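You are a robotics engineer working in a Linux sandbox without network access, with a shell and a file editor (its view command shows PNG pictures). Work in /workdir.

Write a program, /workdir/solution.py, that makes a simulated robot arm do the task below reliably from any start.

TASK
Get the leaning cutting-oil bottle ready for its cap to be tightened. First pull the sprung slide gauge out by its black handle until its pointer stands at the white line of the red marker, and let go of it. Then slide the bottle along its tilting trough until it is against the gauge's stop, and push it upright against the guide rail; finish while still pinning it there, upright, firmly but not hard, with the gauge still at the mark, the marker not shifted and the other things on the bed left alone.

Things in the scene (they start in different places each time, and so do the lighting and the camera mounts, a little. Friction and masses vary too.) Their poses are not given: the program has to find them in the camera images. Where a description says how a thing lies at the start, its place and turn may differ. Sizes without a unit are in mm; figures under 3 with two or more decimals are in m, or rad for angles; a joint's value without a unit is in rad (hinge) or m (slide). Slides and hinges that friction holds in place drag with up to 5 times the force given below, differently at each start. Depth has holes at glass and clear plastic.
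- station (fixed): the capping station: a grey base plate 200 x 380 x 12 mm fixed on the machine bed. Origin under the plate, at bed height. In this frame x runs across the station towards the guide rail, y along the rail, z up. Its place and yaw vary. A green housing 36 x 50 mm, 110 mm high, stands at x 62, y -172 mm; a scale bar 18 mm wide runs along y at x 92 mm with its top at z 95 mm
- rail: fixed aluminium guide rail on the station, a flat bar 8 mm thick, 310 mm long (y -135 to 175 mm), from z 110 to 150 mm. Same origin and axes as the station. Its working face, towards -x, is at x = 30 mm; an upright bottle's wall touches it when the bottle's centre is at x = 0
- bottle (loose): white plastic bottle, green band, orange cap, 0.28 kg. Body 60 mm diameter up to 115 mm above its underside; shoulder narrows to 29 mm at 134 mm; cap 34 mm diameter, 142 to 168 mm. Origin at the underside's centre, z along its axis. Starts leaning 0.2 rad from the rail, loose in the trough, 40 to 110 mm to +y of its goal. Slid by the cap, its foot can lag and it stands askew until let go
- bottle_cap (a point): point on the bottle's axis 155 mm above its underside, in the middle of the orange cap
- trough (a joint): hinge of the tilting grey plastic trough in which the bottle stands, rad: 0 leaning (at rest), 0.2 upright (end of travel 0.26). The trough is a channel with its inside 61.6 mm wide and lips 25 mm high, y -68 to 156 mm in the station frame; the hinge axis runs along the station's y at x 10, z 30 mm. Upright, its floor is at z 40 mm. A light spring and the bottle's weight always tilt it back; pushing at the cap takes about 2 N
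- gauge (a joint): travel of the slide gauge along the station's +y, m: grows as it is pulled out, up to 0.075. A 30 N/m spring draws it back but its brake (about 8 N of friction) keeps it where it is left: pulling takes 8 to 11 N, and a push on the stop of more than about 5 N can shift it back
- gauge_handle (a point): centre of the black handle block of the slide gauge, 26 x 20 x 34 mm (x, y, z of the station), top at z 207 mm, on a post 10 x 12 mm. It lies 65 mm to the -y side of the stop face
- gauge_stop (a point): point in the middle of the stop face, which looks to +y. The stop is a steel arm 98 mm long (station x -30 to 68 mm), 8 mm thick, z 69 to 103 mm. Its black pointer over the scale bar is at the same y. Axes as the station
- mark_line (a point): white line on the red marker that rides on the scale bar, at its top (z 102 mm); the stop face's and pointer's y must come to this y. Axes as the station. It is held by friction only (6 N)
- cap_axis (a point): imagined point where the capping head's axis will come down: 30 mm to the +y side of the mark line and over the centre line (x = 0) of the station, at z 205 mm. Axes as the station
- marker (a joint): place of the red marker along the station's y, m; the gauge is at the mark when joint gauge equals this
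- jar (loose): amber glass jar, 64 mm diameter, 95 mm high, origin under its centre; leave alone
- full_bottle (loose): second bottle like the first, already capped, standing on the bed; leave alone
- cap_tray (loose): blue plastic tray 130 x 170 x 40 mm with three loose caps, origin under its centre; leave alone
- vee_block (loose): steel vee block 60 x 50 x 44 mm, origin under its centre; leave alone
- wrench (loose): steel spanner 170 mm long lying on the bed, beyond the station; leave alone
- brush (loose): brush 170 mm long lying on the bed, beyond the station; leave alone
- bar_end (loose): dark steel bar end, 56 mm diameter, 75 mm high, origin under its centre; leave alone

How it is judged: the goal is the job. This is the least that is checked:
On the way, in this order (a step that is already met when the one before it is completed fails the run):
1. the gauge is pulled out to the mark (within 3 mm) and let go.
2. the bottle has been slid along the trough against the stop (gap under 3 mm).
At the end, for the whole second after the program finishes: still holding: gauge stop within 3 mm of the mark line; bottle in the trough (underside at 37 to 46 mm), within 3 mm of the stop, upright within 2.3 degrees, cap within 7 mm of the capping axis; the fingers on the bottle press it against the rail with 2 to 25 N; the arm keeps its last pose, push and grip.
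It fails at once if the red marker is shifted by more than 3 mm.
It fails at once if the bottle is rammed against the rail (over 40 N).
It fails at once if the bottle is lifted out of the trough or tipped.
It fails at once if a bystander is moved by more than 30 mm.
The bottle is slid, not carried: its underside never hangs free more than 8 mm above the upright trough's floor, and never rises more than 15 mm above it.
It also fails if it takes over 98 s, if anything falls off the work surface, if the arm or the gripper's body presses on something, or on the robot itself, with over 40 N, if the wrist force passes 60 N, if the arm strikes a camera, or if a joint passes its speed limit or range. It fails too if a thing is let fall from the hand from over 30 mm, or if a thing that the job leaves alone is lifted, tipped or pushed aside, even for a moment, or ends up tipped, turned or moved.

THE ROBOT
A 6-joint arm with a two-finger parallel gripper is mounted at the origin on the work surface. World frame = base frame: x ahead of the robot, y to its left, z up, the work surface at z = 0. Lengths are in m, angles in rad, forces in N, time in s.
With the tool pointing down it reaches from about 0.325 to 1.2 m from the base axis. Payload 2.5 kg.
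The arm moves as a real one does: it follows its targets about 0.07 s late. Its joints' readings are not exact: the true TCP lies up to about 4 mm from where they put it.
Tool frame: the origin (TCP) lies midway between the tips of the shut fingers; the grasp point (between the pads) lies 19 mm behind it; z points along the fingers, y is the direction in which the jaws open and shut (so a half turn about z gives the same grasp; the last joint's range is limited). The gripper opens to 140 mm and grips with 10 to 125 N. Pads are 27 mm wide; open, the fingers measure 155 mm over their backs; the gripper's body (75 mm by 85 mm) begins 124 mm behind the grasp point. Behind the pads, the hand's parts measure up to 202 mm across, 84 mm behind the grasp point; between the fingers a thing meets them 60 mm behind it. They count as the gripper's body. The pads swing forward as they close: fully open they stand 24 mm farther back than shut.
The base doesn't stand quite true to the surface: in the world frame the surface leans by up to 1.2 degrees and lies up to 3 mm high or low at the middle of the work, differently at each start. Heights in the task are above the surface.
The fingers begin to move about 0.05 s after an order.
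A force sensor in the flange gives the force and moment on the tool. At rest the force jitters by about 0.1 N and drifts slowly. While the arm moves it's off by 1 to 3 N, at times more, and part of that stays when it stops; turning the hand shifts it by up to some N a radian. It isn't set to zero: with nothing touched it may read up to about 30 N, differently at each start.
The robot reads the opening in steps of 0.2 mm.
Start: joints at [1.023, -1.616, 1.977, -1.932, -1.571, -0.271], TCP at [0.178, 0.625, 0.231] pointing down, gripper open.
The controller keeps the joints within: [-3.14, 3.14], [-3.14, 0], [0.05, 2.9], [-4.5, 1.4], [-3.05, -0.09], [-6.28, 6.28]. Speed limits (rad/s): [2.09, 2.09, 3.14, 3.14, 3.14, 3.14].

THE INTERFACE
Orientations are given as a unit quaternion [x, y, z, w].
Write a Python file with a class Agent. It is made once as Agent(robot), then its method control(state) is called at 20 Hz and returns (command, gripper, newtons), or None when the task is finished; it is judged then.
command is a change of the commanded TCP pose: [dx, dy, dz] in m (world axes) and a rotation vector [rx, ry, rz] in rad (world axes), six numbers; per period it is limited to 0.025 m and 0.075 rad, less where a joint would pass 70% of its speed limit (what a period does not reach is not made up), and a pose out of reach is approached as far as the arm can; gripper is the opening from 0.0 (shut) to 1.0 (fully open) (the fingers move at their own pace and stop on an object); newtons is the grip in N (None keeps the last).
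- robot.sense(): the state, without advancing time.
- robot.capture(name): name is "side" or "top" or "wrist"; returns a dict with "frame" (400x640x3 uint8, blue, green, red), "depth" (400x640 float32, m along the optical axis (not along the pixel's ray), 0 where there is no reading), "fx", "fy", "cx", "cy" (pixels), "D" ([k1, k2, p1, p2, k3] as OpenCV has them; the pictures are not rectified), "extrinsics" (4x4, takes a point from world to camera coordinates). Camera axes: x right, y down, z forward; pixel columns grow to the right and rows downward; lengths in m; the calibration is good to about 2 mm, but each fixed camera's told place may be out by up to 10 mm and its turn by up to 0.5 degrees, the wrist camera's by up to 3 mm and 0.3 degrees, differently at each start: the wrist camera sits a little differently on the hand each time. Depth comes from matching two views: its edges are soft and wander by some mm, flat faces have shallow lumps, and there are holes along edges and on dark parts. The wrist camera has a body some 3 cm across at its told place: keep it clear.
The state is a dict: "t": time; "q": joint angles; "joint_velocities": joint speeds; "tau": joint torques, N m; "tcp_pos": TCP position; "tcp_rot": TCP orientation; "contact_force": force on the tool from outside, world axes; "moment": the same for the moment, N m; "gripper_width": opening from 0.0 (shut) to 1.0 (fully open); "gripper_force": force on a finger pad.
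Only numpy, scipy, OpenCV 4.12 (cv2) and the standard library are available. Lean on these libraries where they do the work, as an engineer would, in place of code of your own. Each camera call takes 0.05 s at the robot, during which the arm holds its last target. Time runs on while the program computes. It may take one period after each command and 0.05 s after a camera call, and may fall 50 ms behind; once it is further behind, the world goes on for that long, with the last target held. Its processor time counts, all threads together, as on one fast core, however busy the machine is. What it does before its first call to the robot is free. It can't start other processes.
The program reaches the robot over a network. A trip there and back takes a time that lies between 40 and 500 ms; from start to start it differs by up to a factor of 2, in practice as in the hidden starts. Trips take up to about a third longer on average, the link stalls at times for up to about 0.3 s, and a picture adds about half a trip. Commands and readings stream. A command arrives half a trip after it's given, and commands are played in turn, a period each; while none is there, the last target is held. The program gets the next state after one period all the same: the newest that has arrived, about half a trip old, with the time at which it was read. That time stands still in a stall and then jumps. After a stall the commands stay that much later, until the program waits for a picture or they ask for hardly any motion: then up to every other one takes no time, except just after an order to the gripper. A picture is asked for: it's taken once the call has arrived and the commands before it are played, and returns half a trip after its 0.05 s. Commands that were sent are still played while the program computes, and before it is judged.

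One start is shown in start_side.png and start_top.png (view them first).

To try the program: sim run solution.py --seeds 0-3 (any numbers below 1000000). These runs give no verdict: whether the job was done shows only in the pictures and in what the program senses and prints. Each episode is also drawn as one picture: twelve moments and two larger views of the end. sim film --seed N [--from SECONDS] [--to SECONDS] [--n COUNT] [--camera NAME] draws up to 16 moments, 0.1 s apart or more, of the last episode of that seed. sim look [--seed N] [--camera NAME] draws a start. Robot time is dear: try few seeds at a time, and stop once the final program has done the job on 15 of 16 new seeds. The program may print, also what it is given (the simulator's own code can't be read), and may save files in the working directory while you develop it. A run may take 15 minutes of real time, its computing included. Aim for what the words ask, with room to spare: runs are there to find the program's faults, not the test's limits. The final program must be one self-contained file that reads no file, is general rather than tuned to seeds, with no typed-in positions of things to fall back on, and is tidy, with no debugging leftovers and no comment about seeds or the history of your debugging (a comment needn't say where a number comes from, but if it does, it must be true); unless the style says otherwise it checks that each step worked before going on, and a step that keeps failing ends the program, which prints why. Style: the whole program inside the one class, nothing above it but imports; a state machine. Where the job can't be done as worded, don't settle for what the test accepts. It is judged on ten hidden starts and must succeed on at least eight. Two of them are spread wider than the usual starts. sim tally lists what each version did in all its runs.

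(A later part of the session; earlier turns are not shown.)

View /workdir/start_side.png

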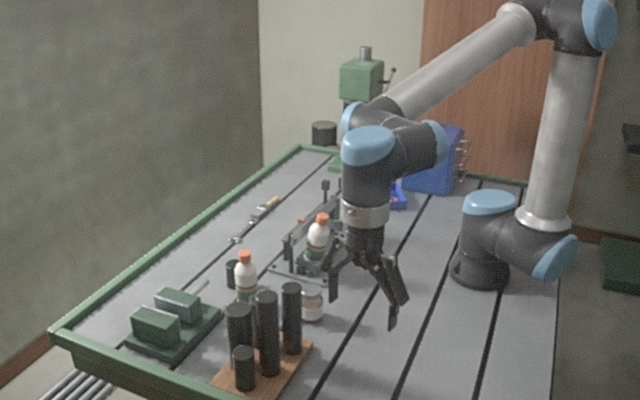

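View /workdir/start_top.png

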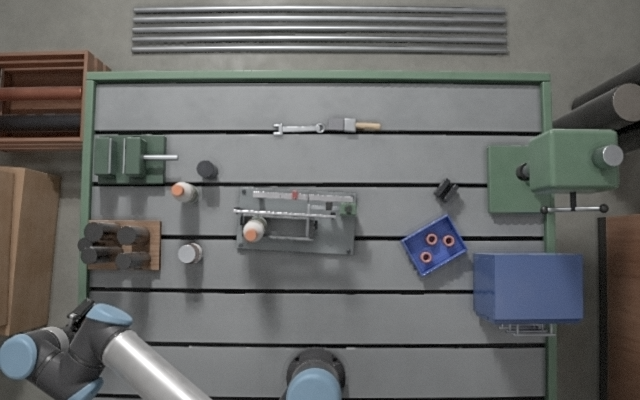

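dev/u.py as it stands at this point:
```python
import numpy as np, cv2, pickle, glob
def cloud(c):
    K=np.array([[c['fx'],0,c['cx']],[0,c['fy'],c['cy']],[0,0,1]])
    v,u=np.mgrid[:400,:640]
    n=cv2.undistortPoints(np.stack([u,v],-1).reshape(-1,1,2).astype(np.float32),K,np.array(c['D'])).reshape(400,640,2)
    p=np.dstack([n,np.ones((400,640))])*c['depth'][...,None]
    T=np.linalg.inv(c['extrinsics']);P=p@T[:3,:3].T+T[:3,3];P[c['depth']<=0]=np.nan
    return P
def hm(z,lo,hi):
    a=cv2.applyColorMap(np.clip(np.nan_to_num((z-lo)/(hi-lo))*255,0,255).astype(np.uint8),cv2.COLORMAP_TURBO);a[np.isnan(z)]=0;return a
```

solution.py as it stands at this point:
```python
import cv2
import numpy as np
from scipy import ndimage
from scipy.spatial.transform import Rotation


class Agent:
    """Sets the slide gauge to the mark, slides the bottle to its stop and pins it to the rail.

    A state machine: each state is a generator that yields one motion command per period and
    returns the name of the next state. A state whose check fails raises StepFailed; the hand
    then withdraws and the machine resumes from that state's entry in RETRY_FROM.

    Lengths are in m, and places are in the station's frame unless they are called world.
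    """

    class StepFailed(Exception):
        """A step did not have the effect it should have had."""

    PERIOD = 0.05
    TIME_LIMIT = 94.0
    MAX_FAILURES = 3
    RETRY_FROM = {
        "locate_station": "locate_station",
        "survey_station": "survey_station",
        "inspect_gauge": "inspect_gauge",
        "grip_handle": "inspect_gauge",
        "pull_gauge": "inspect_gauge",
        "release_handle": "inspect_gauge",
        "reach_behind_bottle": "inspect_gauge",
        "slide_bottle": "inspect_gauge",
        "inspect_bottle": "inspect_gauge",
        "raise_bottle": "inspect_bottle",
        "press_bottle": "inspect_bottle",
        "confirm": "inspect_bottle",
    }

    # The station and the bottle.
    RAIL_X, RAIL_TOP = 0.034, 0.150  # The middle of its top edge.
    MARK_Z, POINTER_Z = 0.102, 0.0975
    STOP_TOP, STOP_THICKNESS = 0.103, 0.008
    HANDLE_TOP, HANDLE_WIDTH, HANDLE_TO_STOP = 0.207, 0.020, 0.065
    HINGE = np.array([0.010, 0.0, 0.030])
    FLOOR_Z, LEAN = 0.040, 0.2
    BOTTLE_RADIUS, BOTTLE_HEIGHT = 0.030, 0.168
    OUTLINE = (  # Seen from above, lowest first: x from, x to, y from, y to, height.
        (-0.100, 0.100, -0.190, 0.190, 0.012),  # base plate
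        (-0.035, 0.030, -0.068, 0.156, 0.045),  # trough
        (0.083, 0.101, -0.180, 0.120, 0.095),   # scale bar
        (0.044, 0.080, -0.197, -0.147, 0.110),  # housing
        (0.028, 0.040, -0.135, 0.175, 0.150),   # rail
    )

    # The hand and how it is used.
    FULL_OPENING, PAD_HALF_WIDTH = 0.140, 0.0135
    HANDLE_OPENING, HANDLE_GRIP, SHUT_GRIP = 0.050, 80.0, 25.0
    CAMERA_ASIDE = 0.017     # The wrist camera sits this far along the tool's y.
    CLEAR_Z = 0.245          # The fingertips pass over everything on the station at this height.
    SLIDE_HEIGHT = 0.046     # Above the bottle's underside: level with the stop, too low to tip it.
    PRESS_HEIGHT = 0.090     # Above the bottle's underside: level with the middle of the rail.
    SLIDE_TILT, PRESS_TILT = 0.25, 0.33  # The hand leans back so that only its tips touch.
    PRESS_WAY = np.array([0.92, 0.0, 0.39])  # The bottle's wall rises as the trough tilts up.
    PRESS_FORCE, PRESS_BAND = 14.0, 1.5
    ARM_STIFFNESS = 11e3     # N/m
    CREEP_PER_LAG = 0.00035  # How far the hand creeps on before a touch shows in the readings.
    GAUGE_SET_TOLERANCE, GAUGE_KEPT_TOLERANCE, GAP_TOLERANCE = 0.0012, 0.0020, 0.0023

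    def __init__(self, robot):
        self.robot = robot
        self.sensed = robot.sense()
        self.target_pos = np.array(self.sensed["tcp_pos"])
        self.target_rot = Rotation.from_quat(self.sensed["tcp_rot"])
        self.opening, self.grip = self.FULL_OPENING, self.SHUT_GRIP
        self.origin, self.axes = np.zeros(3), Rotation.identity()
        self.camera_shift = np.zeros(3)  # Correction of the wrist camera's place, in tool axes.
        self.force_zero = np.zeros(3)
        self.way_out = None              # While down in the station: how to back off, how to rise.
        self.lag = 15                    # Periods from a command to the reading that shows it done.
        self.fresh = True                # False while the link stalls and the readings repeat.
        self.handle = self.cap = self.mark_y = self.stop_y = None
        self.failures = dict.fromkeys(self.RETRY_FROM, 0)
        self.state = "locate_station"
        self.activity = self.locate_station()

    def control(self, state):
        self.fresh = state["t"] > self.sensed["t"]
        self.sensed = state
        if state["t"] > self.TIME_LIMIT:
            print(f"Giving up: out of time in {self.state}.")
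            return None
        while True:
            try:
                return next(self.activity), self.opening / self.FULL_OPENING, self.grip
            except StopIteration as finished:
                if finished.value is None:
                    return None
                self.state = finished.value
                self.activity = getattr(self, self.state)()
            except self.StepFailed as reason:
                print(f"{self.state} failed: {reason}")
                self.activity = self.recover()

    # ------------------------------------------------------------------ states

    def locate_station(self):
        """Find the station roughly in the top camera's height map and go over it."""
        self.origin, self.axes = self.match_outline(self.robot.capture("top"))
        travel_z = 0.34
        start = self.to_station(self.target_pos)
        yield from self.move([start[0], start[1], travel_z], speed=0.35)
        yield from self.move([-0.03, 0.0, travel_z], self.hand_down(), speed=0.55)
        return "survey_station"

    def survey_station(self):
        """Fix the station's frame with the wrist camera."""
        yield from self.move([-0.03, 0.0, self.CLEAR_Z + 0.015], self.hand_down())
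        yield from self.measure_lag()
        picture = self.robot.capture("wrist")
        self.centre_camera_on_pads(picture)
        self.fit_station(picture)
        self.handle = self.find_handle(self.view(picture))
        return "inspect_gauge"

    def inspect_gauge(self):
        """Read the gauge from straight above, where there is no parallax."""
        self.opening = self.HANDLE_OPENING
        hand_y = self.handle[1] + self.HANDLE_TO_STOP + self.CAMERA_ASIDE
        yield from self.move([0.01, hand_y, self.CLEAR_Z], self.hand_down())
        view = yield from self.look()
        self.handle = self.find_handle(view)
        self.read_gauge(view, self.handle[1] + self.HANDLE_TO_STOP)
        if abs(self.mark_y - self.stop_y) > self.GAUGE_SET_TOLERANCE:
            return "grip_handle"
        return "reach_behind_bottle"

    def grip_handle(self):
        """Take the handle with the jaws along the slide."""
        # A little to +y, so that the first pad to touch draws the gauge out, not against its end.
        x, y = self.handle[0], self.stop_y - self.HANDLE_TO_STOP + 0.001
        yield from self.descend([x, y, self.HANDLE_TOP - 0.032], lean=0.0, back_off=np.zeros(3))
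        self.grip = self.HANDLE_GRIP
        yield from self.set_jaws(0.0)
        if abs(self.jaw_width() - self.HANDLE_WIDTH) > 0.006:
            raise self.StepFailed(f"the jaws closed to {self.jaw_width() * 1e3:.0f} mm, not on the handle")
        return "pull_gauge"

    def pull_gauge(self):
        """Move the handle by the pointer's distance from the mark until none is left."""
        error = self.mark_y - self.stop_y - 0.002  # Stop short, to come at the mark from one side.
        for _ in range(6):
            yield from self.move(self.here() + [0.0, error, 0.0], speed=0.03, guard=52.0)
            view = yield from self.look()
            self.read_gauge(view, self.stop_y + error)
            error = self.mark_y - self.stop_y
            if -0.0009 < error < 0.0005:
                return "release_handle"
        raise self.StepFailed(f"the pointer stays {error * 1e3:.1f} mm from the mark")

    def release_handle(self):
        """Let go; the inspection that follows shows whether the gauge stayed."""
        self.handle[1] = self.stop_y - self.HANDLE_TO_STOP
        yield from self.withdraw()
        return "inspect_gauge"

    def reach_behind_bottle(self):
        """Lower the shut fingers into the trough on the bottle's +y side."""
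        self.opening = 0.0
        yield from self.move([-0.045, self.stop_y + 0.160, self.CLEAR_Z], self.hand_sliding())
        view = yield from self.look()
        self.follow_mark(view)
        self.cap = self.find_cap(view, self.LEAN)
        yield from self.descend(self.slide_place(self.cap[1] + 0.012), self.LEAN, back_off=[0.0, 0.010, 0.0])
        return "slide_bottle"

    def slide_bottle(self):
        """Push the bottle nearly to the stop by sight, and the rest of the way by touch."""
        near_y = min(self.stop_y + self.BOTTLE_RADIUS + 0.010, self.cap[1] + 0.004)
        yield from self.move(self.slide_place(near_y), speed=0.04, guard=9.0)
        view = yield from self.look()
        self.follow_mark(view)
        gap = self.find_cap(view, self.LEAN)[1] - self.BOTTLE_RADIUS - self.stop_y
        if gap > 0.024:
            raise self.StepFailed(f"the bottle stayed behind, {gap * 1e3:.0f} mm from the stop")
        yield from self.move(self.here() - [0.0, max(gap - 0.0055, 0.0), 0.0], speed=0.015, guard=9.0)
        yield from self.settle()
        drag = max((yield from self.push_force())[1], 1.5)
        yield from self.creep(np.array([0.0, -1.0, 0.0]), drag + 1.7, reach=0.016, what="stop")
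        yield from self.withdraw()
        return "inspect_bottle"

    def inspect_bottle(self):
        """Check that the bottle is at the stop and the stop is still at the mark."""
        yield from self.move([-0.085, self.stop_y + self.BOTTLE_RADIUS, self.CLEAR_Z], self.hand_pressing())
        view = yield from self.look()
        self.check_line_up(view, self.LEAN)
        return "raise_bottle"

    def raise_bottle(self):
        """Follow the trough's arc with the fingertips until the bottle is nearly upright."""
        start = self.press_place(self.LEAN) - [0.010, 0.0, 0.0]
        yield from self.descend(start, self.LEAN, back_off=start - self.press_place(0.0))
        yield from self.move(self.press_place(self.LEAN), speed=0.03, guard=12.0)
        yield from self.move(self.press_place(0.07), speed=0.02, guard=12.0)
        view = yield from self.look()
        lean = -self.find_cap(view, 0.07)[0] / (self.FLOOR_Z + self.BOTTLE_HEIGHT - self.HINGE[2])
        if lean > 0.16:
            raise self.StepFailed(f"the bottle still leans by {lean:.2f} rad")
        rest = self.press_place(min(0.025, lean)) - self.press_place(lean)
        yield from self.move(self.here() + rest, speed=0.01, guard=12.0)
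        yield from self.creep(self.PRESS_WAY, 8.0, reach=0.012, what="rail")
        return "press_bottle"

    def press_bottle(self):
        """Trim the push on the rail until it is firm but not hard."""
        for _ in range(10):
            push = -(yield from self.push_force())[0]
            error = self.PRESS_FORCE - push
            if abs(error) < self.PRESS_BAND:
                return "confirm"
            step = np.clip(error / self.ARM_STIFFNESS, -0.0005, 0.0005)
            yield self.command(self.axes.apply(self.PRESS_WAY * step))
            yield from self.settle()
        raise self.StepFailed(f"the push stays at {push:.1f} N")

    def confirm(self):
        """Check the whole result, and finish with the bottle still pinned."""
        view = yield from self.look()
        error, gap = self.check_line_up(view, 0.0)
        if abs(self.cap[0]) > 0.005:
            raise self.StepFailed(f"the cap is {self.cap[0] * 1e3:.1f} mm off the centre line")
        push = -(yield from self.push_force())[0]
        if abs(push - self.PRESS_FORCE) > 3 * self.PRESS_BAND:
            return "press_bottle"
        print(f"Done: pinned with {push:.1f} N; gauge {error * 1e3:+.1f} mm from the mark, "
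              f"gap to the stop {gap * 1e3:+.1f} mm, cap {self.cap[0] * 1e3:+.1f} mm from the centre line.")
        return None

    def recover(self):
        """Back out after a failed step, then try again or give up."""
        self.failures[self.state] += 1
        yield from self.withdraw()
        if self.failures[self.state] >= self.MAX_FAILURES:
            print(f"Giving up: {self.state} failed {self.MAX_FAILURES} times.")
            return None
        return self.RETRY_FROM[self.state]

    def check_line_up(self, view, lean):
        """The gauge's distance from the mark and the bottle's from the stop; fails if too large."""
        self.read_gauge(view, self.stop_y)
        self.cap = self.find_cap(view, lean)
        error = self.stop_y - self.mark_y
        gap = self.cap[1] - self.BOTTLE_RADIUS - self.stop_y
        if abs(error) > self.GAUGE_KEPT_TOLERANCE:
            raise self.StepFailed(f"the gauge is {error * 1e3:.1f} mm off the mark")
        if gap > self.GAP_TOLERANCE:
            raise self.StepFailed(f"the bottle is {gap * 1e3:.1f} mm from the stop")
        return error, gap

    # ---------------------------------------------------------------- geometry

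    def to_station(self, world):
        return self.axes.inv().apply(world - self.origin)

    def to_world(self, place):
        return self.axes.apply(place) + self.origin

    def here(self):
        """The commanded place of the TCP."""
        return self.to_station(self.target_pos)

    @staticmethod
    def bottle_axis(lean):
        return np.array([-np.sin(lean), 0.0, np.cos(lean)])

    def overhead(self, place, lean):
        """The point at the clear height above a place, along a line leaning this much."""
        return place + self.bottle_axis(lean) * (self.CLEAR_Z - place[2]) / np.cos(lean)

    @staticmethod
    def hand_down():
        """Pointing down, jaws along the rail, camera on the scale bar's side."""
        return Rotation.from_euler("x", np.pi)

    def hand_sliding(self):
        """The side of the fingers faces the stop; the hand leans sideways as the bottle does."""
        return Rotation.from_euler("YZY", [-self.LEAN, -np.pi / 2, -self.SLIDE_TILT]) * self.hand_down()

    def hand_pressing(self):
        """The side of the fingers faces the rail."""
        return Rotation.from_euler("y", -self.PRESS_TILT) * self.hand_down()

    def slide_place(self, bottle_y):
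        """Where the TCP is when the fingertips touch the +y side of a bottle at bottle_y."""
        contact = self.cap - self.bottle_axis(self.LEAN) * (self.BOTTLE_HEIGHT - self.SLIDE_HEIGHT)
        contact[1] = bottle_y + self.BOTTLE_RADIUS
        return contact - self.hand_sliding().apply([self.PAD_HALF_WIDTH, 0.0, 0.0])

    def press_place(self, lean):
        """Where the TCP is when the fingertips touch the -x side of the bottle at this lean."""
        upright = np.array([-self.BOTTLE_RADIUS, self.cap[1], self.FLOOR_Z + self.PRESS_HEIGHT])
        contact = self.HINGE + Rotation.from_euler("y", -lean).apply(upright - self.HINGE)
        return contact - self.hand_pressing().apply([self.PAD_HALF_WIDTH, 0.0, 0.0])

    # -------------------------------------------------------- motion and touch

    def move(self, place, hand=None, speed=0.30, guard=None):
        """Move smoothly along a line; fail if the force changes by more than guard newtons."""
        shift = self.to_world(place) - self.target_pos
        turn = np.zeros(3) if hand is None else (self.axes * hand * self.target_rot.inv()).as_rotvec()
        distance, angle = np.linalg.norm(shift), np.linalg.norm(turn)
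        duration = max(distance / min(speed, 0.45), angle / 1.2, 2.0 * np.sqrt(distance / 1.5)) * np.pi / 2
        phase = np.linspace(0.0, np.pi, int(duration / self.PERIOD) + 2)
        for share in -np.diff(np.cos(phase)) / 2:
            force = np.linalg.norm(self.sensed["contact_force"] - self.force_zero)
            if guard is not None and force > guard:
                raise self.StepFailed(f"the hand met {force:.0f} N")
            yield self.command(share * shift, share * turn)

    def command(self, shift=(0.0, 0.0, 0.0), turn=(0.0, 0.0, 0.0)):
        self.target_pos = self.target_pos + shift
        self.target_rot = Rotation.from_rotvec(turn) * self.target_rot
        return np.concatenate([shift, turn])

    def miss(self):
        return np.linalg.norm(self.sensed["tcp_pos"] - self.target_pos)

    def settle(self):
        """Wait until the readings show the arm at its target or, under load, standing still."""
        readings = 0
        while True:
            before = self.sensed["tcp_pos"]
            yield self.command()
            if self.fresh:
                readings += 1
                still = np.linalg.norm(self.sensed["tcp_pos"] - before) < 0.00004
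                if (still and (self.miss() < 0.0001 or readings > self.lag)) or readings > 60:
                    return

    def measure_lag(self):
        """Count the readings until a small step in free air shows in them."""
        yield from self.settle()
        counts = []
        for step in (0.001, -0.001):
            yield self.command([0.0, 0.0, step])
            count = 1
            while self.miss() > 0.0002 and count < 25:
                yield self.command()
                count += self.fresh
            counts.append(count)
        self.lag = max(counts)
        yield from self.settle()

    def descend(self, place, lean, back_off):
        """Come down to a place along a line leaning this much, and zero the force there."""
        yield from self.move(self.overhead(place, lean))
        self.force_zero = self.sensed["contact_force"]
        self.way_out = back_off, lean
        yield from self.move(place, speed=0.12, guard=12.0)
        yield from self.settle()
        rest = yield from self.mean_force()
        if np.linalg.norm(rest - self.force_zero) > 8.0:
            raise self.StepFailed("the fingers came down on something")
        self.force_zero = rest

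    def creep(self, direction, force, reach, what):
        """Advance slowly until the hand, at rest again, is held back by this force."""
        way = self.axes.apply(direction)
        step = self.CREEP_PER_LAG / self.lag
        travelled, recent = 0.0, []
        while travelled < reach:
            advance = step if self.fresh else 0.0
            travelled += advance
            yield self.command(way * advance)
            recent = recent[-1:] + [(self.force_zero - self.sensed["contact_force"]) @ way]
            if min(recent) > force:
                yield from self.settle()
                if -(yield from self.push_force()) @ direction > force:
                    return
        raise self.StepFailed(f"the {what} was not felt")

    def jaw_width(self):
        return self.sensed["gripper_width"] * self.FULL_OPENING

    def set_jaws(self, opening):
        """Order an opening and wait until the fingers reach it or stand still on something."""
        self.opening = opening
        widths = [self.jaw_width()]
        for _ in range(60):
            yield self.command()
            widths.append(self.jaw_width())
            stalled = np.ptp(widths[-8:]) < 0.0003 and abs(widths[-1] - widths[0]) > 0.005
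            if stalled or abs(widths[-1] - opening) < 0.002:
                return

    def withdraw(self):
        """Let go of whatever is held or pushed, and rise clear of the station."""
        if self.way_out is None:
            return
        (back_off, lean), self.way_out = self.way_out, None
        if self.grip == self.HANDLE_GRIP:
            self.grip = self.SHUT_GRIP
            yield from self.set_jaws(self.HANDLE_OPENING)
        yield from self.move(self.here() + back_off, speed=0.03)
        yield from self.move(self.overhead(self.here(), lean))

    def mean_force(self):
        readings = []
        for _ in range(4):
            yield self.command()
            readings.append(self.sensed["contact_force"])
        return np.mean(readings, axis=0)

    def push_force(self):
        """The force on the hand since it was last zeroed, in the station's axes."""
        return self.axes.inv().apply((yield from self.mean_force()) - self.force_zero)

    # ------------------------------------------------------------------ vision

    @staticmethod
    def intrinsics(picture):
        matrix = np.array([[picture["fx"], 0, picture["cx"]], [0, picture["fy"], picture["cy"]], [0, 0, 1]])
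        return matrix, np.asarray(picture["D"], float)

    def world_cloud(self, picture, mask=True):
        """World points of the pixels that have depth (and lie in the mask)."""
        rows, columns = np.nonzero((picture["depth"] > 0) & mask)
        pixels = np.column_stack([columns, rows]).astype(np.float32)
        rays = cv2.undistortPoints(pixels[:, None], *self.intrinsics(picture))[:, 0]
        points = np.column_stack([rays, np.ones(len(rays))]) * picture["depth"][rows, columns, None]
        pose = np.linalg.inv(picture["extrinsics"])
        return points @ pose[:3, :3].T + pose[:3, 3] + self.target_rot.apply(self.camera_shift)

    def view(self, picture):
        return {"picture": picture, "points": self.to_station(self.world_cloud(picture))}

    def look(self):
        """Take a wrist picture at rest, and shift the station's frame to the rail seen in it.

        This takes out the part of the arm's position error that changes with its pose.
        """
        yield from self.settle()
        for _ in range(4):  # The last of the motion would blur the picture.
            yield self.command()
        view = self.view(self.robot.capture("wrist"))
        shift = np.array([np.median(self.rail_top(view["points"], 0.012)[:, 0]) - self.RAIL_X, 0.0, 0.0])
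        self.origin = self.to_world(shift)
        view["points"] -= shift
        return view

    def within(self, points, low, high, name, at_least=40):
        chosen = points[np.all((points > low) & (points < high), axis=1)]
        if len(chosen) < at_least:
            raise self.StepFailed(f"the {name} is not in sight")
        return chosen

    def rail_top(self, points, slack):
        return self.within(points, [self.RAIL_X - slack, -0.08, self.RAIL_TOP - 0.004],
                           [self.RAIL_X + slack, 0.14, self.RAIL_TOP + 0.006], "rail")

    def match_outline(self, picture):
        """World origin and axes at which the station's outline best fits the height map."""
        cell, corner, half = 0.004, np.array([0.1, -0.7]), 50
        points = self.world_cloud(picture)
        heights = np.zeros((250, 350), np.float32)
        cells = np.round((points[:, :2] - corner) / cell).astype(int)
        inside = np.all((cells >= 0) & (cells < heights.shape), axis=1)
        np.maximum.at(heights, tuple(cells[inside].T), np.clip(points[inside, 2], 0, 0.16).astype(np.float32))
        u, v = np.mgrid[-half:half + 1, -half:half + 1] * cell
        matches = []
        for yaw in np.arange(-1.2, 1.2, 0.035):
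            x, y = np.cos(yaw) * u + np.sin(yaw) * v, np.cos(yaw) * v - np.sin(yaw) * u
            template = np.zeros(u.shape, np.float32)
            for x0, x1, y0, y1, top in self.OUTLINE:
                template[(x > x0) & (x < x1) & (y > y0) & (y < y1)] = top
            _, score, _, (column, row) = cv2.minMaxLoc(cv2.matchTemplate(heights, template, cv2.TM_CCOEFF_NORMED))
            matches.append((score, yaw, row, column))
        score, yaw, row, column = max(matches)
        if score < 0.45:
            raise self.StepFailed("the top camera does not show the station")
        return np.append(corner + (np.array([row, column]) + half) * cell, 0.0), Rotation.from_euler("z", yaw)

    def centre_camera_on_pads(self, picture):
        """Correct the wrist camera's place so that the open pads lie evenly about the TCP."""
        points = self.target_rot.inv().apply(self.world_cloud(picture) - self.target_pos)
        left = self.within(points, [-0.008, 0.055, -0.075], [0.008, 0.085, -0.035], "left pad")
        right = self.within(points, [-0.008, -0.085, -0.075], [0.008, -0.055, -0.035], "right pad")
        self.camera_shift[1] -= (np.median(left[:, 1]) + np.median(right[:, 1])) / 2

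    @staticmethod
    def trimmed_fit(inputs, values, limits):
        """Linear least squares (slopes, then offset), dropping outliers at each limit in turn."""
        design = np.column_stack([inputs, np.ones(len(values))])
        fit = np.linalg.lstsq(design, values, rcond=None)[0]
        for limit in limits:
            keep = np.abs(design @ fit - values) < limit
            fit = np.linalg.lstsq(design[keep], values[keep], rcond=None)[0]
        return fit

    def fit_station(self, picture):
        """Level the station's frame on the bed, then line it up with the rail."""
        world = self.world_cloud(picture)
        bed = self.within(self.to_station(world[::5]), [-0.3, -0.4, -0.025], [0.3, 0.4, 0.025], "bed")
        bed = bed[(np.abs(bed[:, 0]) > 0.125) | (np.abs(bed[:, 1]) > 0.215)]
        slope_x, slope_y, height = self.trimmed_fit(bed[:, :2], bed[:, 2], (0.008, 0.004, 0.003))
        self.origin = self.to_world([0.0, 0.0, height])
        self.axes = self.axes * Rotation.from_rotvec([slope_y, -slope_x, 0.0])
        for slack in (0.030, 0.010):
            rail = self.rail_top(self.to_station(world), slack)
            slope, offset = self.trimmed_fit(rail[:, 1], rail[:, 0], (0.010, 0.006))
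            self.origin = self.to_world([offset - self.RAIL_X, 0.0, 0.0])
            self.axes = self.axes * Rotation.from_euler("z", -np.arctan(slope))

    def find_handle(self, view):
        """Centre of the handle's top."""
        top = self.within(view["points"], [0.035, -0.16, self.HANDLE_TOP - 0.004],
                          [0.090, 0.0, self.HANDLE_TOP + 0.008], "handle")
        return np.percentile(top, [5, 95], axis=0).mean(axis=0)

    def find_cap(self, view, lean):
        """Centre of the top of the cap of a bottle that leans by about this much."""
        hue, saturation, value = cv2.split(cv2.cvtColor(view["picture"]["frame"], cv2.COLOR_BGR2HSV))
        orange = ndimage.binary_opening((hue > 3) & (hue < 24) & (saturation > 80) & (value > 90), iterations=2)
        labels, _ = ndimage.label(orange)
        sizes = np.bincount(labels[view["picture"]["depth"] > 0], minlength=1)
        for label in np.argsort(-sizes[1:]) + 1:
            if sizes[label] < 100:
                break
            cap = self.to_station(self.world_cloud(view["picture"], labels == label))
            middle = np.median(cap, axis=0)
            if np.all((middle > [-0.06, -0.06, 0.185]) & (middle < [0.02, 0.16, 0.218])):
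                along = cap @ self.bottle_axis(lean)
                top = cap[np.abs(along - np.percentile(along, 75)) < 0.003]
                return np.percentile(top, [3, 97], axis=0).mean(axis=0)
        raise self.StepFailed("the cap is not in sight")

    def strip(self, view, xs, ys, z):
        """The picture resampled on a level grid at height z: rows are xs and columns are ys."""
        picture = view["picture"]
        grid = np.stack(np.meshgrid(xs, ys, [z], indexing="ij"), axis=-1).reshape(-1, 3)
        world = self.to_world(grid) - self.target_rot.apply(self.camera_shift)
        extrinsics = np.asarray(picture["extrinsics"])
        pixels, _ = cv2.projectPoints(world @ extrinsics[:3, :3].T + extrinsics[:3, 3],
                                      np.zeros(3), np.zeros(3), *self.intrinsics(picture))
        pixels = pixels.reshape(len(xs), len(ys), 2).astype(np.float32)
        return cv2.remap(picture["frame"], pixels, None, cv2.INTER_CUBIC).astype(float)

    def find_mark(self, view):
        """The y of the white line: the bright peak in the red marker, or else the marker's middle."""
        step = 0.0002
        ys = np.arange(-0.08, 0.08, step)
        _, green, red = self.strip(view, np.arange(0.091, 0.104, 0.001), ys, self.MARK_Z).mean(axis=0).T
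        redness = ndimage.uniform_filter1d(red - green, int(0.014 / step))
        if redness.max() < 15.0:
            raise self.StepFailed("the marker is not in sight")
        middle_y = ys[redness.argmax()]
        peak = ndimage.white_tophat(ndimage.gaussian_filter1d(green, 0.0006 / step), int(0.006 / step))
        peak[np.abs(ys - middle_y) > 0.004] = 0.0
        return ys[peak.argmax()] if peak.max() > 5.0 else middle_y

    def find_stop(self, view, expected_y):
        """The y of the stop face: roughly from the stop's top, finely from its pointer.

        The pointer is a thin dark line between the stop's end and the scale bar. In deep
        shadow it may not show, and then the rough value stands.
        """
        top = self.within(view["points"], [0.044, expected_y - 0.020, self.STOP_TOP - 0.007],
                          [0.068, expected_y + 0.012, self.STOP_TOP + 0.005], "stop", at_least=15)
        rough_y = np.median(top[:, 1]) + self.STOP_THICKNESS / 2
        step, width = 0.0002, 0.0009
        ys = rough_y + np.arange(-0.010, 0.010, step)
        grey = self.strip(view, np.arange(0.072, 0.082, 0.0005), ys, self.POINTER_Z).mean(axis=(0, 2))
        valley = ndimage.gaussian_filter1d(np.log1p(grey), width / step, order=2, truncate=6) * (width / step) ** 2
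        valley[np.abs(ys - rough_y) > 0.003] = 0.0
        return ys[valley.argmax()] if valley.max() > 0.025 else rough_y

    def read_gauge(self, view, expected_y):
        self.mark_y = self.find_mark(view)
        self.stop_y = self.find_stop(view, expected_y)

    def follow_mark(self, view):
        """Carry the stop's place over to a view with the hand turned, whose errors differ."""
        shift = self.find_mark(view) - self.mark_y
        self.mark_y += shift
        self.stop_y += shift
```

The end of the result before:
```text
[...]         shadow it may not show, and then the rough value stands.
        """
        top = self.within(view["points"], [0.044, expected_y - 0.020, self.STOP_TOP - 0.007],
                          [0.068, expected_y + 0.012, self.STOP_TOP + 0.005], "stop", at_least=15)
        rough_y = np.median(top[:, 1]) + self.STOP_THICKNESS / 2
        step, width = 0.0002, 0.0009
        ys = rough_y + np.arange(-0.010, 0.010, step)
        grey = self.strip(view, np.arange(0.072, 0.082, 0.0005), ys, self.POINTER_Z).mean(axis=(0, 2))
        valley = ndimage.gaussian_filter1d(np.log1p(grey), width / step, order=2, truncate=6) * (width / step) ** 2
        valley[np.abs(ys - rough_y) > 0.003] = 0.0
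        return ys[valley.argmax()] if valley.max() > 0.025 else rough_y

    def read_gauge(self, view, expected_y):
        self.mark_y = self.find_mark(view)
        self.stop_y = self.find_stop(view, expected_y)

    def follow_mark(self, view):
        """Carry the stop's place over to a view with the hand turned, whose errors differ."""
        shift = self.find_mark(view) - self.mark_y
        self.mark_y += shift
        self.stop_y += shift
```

```bash
cd /workdir; cat > dev/t6.py <<'E'
import sys;sys.path[:0]=['dev','.']
from u import *
from solution import *
np.set_printoptions(suppress=True,linewidth=200)
for f in sorted(glob.glob('data/r_*'))[1:]:
  log,views=pickle.load(open(f,'rb'))
  class Rb:
    def sense(s): return log[0][1]
  a=Agent(Rb());out=[]
  for i,(n,c,a.origin,a.axes,a.target_pos,a.target_rot,a.camera_shift) in enumerate(views[:10]):
    if n[:9] in('survey_st','inspect_g','pull_gaug'):continue
    v=a.view(c);cap=a.find_cap(v,0 if n=='confirm' else .07 if n[:2]=='ra' else .2)
    im=a.strip(v,cap[0]+np.arange(-.008,.008,.001),cap[1]+np.arange(-.008,.008,.001),cap[2]).clip(0,255).astype(np.uint8)
    h=cv2.cvtColor(im,cv2.COLOR_BGR2HSV).reshape(-1,3)
    out.append(f'{np.median(h,0).astype(int)} {(cap*1e3).round(1)[:2]}')
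  print(*out,sep=' | ')
E
python3 dev/t6.py
```

```text
[ 10 142 195] [-34.6  86. ] | [ 10 143 209] [-36.6  24.1] | [ 10 134 210] [-35.6  11.2] | [ 10 140 220] [-18.6  11. ] | [ 11 142 227] [ 0.3 10.9]
[  9 138 209] [-34.9  90.6] | [  9 137 221] [-35.8  20.4] | [  9 139 219] [-35.3   8.1]
[ 10 145 206] [-36.5  84.5] | [ 10 145 212] [-36.5  44.8] | [ 10 137 221] [-34.1  35.4] | [ 10 139 232] [-16.8  35.8] | [ 10 140 237] [ 0.8 35.6]
[  9 138 208] [-35.  91.] | [  9 137 221] [-36.   19.5] | [  9 138 219] [-35.4   6.9] | [  9 135 235] [-17.9   6.9] | [  9 133 236] [0.4 7. ]
[ 10 150 194] [-35.1  97. ] | [ 10 149 199] [-34.9  55.6] | [ 10 149 215] [-35.5  41.9] | [ 11 147 229] [-18.7  42.2] | [ 11 145 236] [ 0.8 41.9]
[  8 135 210] [-35.7  82.8] | [  8 139 199] [-36.3  32.7] | [  8 125 217] [-33.7  25.7] | [  8 129 234] [-14.8  26.1] | [  8 134 239] [ 0.6 25.9]
[  9 147 209] [-39.  110.3] | [  9 144 218] [-34.9  29.5] | [  9 149 218] [-31.3  22.9] | [  9 147 231] [-12.6  23.6] | [  9 146 232] [ 1.  23.4]
[ 11 137 209] [-35.6 114.4] | [ 11 139 216] [-36.4  56.6] | [ 10 127 219] [-34.5  45.3] | [ 11 134 232] [-17.1  45.1] | [ 11 137 238] [ 1.4 44.9]
```

```bash
cd /workdir; python3 - <<'E'
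s=open('solution.py').read()
def rep(a,b):
    global s
    assert s.count(a)==1,(s.count(a),a); s=s.replace(a,b)
def sect(a,b,new):
    global s
    i=s.index(a);j=s.index(b,i);s=s[:i]+new+s[j:]
sect('    def inspect_gauge','    def grip_handle','''    def inspect_gauge(self):
        """Find the handle and see whether the gauge has to be set."""
        error = yield from self.sight_gauge()
        return "grip_handle" if abs(error) > self.GAUGE_SET_TOLERANCE else "reach_behind_bottle"

''')
sect('    def release_handle','    def reach_behind','''    def release_handle(self):
        """Let go, and check that the gauge stays at the mark."""
        self.handle[1] = self.stop_y - self.HANDLE_TO_STOP
        yield from self.withdraw()
        error = yield from self.sight_gauge()
        if abs(error) > self.GAUGE_SET_TOLERANCE:
            raise self.StepFailed(f"once let go, the gauge is {error * 1e3:.1f} mm off the mark")
        return "reach_behind_bottle"

''')
rep('''    def check_line_up(''','''    def sight_gauge(self):
        """The gauge's distance from the mark, seen from straight above to avoid parallax."""
        self.opening = self.HANDLE_OPENING
        hand_y = self.handle[1] + self.HANDLE_TO_STOP + self.CAMERA_ASIDE
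        yield from self.move([0.01, hand_y, self.CLEAR_Z], self.hand_down())
        view = yield from self.look()
        self.handle = self.find_handle(view)
        self.read_gauge(view, self.handle[1] + self.HANDLE_TO_STOP)
        return self.stop_y - self.mark_y

    def check_line_up(''')
rep('''            return "press_bottle"
        print''','''            raise self.StepFailed(f"the push has drifted to {push:.1f} N")
        print''')
rep('''        yield from self.move([-0.03, 0.0, travel_z], self.hand_down(), speed=0.55)''','''        yield from self.move([-0.03, 0.0, travel_z], self.hand_down(), speed=0.45)''')
rep('distance / min(speed, 0.45)','distance / speed')
open('solution.py','w').write(s)
E
sim run solution.py --seeds 200-203
```

```text
seed 200: ran (49.21 s, 0.14 s of it while the program computed)
  peaks (forces smoothed over 0.04 s; joint_speed as a share of its limit): {'wrist_N': 14.09, 'joint_speed': 0.51}
  printed:
    Done: pinned with 13.5 N; gauge +0.3 mm from the mark, gap to the stop +1.6 mm, cap +0.8 mm from the centre line.
seed 201: ran (50.36 s, 0.14 s of it while the program computed)
  peaks (forces smoothed over 0.04 s; joint_speed as a share of its limit): {'wrist_N': 13.69, 'joint_speed': 0.47}
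  printed:
    Done: pinned with 12.3 N; gauge +0.5 mm from the mark, gap to the stop +0.8 mm, cap +0.5 mm from the centre line.
seed 202: ran (50.32 s, 0.15 s of it while the program computed)
  peaks (forces smoothed over 0.04 s; joint_speed as a share of its limit): {'wrist_N': 13.26, 'joint_speed': 0.55}
  printed:
    Done: pinned with 13.0 N; gauge +0.3 mm from the mark, gap to the stop +1.2 mm, cap +0.5 mm from the centre line.
seed 203: ran (48.66 s, 0.16 s of it while the program computed)
  peaks (forces smoothed over 0.04 s; joint_speed as a share of its limit): {'wrist_N': 13.76, 'joint_speed': 0.56}
  printed:
    Done: pinned with 13.3 N; gauge +0.5 mm from the mark, gap to the stop +0.9 mm, cap +0.2 mm from the centre line.
seed 200 drawn, picture: /workdir/pics/film_20_200.png
seed 201 drawn, picture: /workdir/pics/film_20_201.png
seed 202 drawn, picture: /workdir/pics/film_20_202.png
seed 203 drawn, picture: /workdir/pics/film_20_203.png
4 run
```

```bash
cd /workdir; sim run solution.py --seeds 204-209 | grep -v drawn
```

```text
seed 204: ran (47.34 s, 0.15 s of it while the program computed)
  peaks (forces smoothed over 0.04 s; joint_speed as a share of its limit): {'wrist_N': 14.09, 'joint_speed': 0.49}
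  printed:
    Done: pinned with 13.2 N; gauge +0.1 mm from the mark, gap to the stop +1.2 mm, cap +0.4 mm from the centre line.
seed 205: ran (46.52 s, 0.15 s of it while the program computed)
  peaks (forces smoothed over 0.04 s; joint_speed as a share of its limit): {'wrist_N': 13.57, 'joint_speed': 0.47}
  printed:
    Done: pinned with 12.7 N; gauge +0.4 mm from the mark, gap to the stop +1.2 mm, cap +0.4 mm from the centre line.
seed 206: ran (46.11 s, 0.14 s of it while the program computed)
  peaks (forces smoothed over 0.04 s; joint_speed as a share of its limit): {'wrist_N': 13.29, 'joint_speed': 0.47}
  printed:
    Done: pinned with 12.7 N; gauge +0.2 mm from the mark, gap to the stop +1.4 mm, cap +0.2 mm from the centre line.
seed 207: ran (46.07 s, 0.15 s of it while the program computed)
  peaks (forces smoothed over 0.04 s; joint_speed as a share of its limit): {'wrist_N': 14.96, 'joint_speed': 0.48}
  printed:
    Done: pinned with 13.5 N; gauge +0.8 mm from the mark, gap to the stop +1.5 mm, cap +0.4 mm from the centre line.
seed 208: ran (48.71 s, 0.14 s of it while the program computed)
  peaks (forces smoothed over 0.04 s; joint_speed as a share of its limit): {'wrist_N': 14.66, 'joint_speed': 0.48}
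  printed:
    Done: pinned with 13.6 N; gauge +0.4 mm from the mark, gap to the stop +1.0 mm, cap +0.7 mm from the centre line.
seed 209: ran (48.31 s, 0.12 s of it while the program computed)
  peaks (forces smoothed over 0.04 s; joint_speed as a share of its limit): {'wrist_N': 13.33, 'joint_speed': 0.49}
  printed:
    Done: pinned with 12.6 N; gauge +0.3 mm from the mark, gap to the stop +0.7 mm, cap +0.8 mm from the centre line.
6 run
```

```bash
cd /workdir; sim run solution.py --seeds 210-215 | grep -v drawn; python3 -c "
import cv2,glob,numpy as np
fs=[glob.glob(f'pics/film_*_{s}.png')[0] for s in range(200,216)]
a=[cv2.imread(f) for f in fs]
w=[x[720:980,140:460] for x in a]
cv2.imwrite('/tmp/a.png',cv2.resize(np.vstack([np.hstack(w[i:i+4]) for i in range(0,16,4)]),None,fx=1.3,fy=1.3,interpolation=cv2.INTER_CUBIC))
w=[x[780:1020,700:1120] for x in a]
cv2.imwrite('/tmp/b.png',np.vstack([np.hstack(w[i:i+4]) for i in range(0,16,4)]))"; sim tally
```

View /tmp/a.png

View /tmp/b.png

```text
seed 210: ran (47.94 s, 0.12 s of it while the program computed)
  peaks (forces smoothed over 0.04 s; joint_speed as a share of its limit): {'wrist_N': 14.22, 'joint_speed': 0.46}
  printed:
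    Done: pinned with 13.2 N; gauge +0.1 mm from the mark, gap to the stop +1.3 mm, cap +0.7 mm from the centre line.
seed 211: ran (47.32 s, 0.14 s of it while the program computed)
  peaks (forces smoothed over 0.04 s; joint_speed as a share of its limit): {'wrist_N': 13.08, 'joint_speed': 0.52}
  printed:
    Done: pinned with 13.0 N; gauge +0.5 mm from the mark, gap to the stop +1.0 mm, cap +0.7 mm from the centre line.
seed 212: ran (51.55 s, 0.16 s of it while the program computed)
  peaks (forces smoothed over 0.04 s; joint_speed as a share of its limit): {'wrist_N': 14.96, 'joint_speed': 0.51}
  printed:
    Done: pinned with 13.9 N; gauge +0.4 mm from the mark, gap to the stop +1.0 mm, cap +0.4 mm from the centre line.
seed 213: ran (47.6 s, 0.14 s of it while the program computed)
  peaks (forces smoothed over 0.04 s; joint_speed as a share of its limit): {'wrist_N': 13.61, 'joint_speed': 0.47}
  printed:
    Done: pinned with 13.2 N; gauge +0.4 mm from the mark, gap to the stop +1.1 mm, cap +0.7 mm from the centre line.
seed 214: ran (48.1 s, 0.15 s of it while the program computed)
  peaks (forces smoothed over 0.04 s; joint_speed as a share of its limit): {'wrist_N': 14.91, 'joint_speed': 0.49}
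  printed:
    Done: pinned with 13.6 N; gauge +0.2 mm from the mark, gap to the stop +1.2 mm, cap +0.7 mm from the centre line.
seed 215: ran (51.28 s, 0.14 s of it while the program computed)
  peaks (forces smoothed over 0.04 s; joint_speed as a share of its limit): {'wrist_N': 15.43, 'joint_speed': 0.48}
  printed:
    Done: pinned with 13.1 N; gauge +0.7 mm from the mark, gap to the stop +1.0 mm, cap +0.5 mm from the centre line.
6 run
version 1, dev/p0.py: 1 runs, on seeds 0; peak wrist force 0 N, highest fall 0 mm, largest shift of a thing to be left alone 0 mm
version 2, dev/p1.py: 2 runs, on seeds 0-1; peak wrist force 2 N, highest fall 0 mm, largest shift of a thing to be left alone 0 mm
version 3, dev/dbg.py: 1 runs, on seeds 0; peak wrist force 11 N, highest fall 0 mm, largest shift of a thing to be left alone 0 mm
version 4, dev/dbg.py: 2 runs, on seeds 0-1; peak wrist force 14 N, highest fall 0 mm, largest shift of a thing to be left alone 0 mm
version 5, dev/dbg.py: 4 runs, on seeds 1-4; peak wrist force 15 N, highest fall 0 mm, largest shift of a thing to be left alone 0 mm
version 6, dev/dbg.py: 2 runs, on seeds 5-6; peak wrist force 15 N, highest fall 0 mm, largest shift of a thing to be left alone 0 mm
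version 7, solution.py: 4 runs, on seeds 100-103; peak wrist force 14 N, highest fall 0 mm, largest shift of a thing to be left alone 0 mm
version 8, solution.py as it stands: 16 runs, on seeds 200-215; peak wrist force 15 N, highest fall 0 mm, largest shift of a thing to be left alone 0 mm
```

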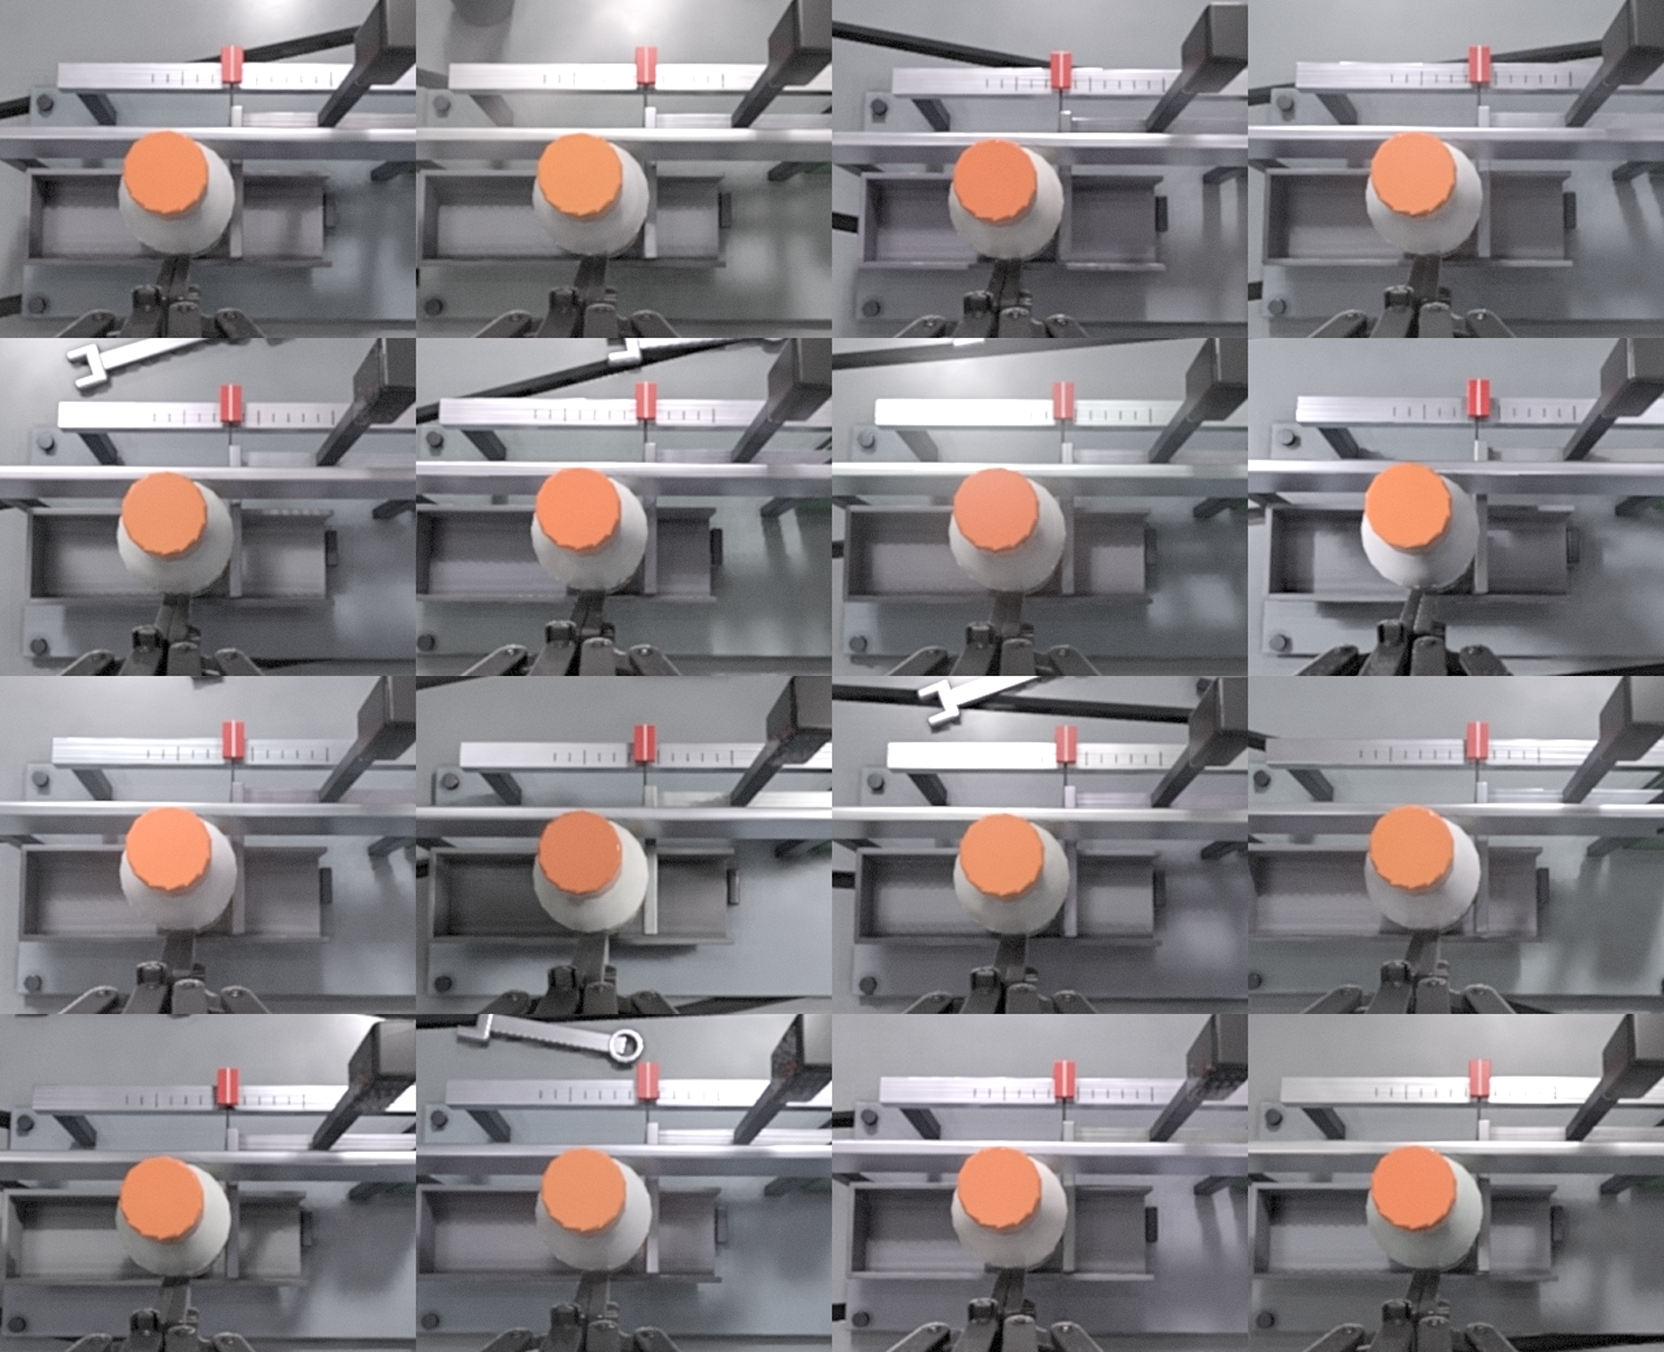

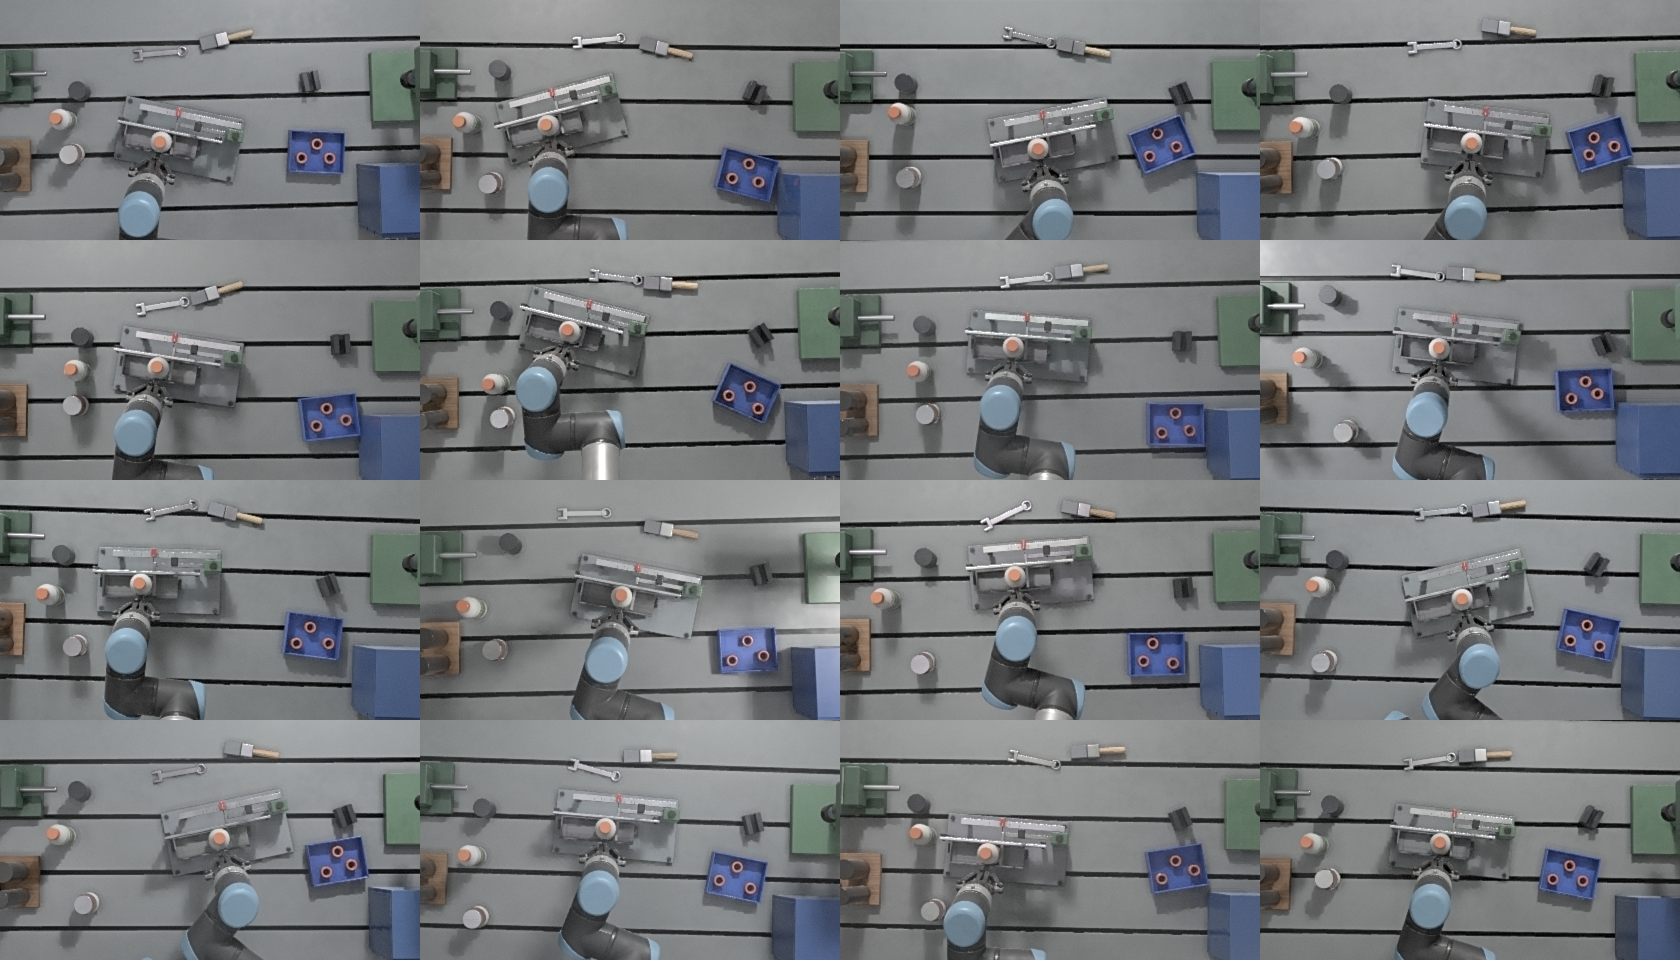

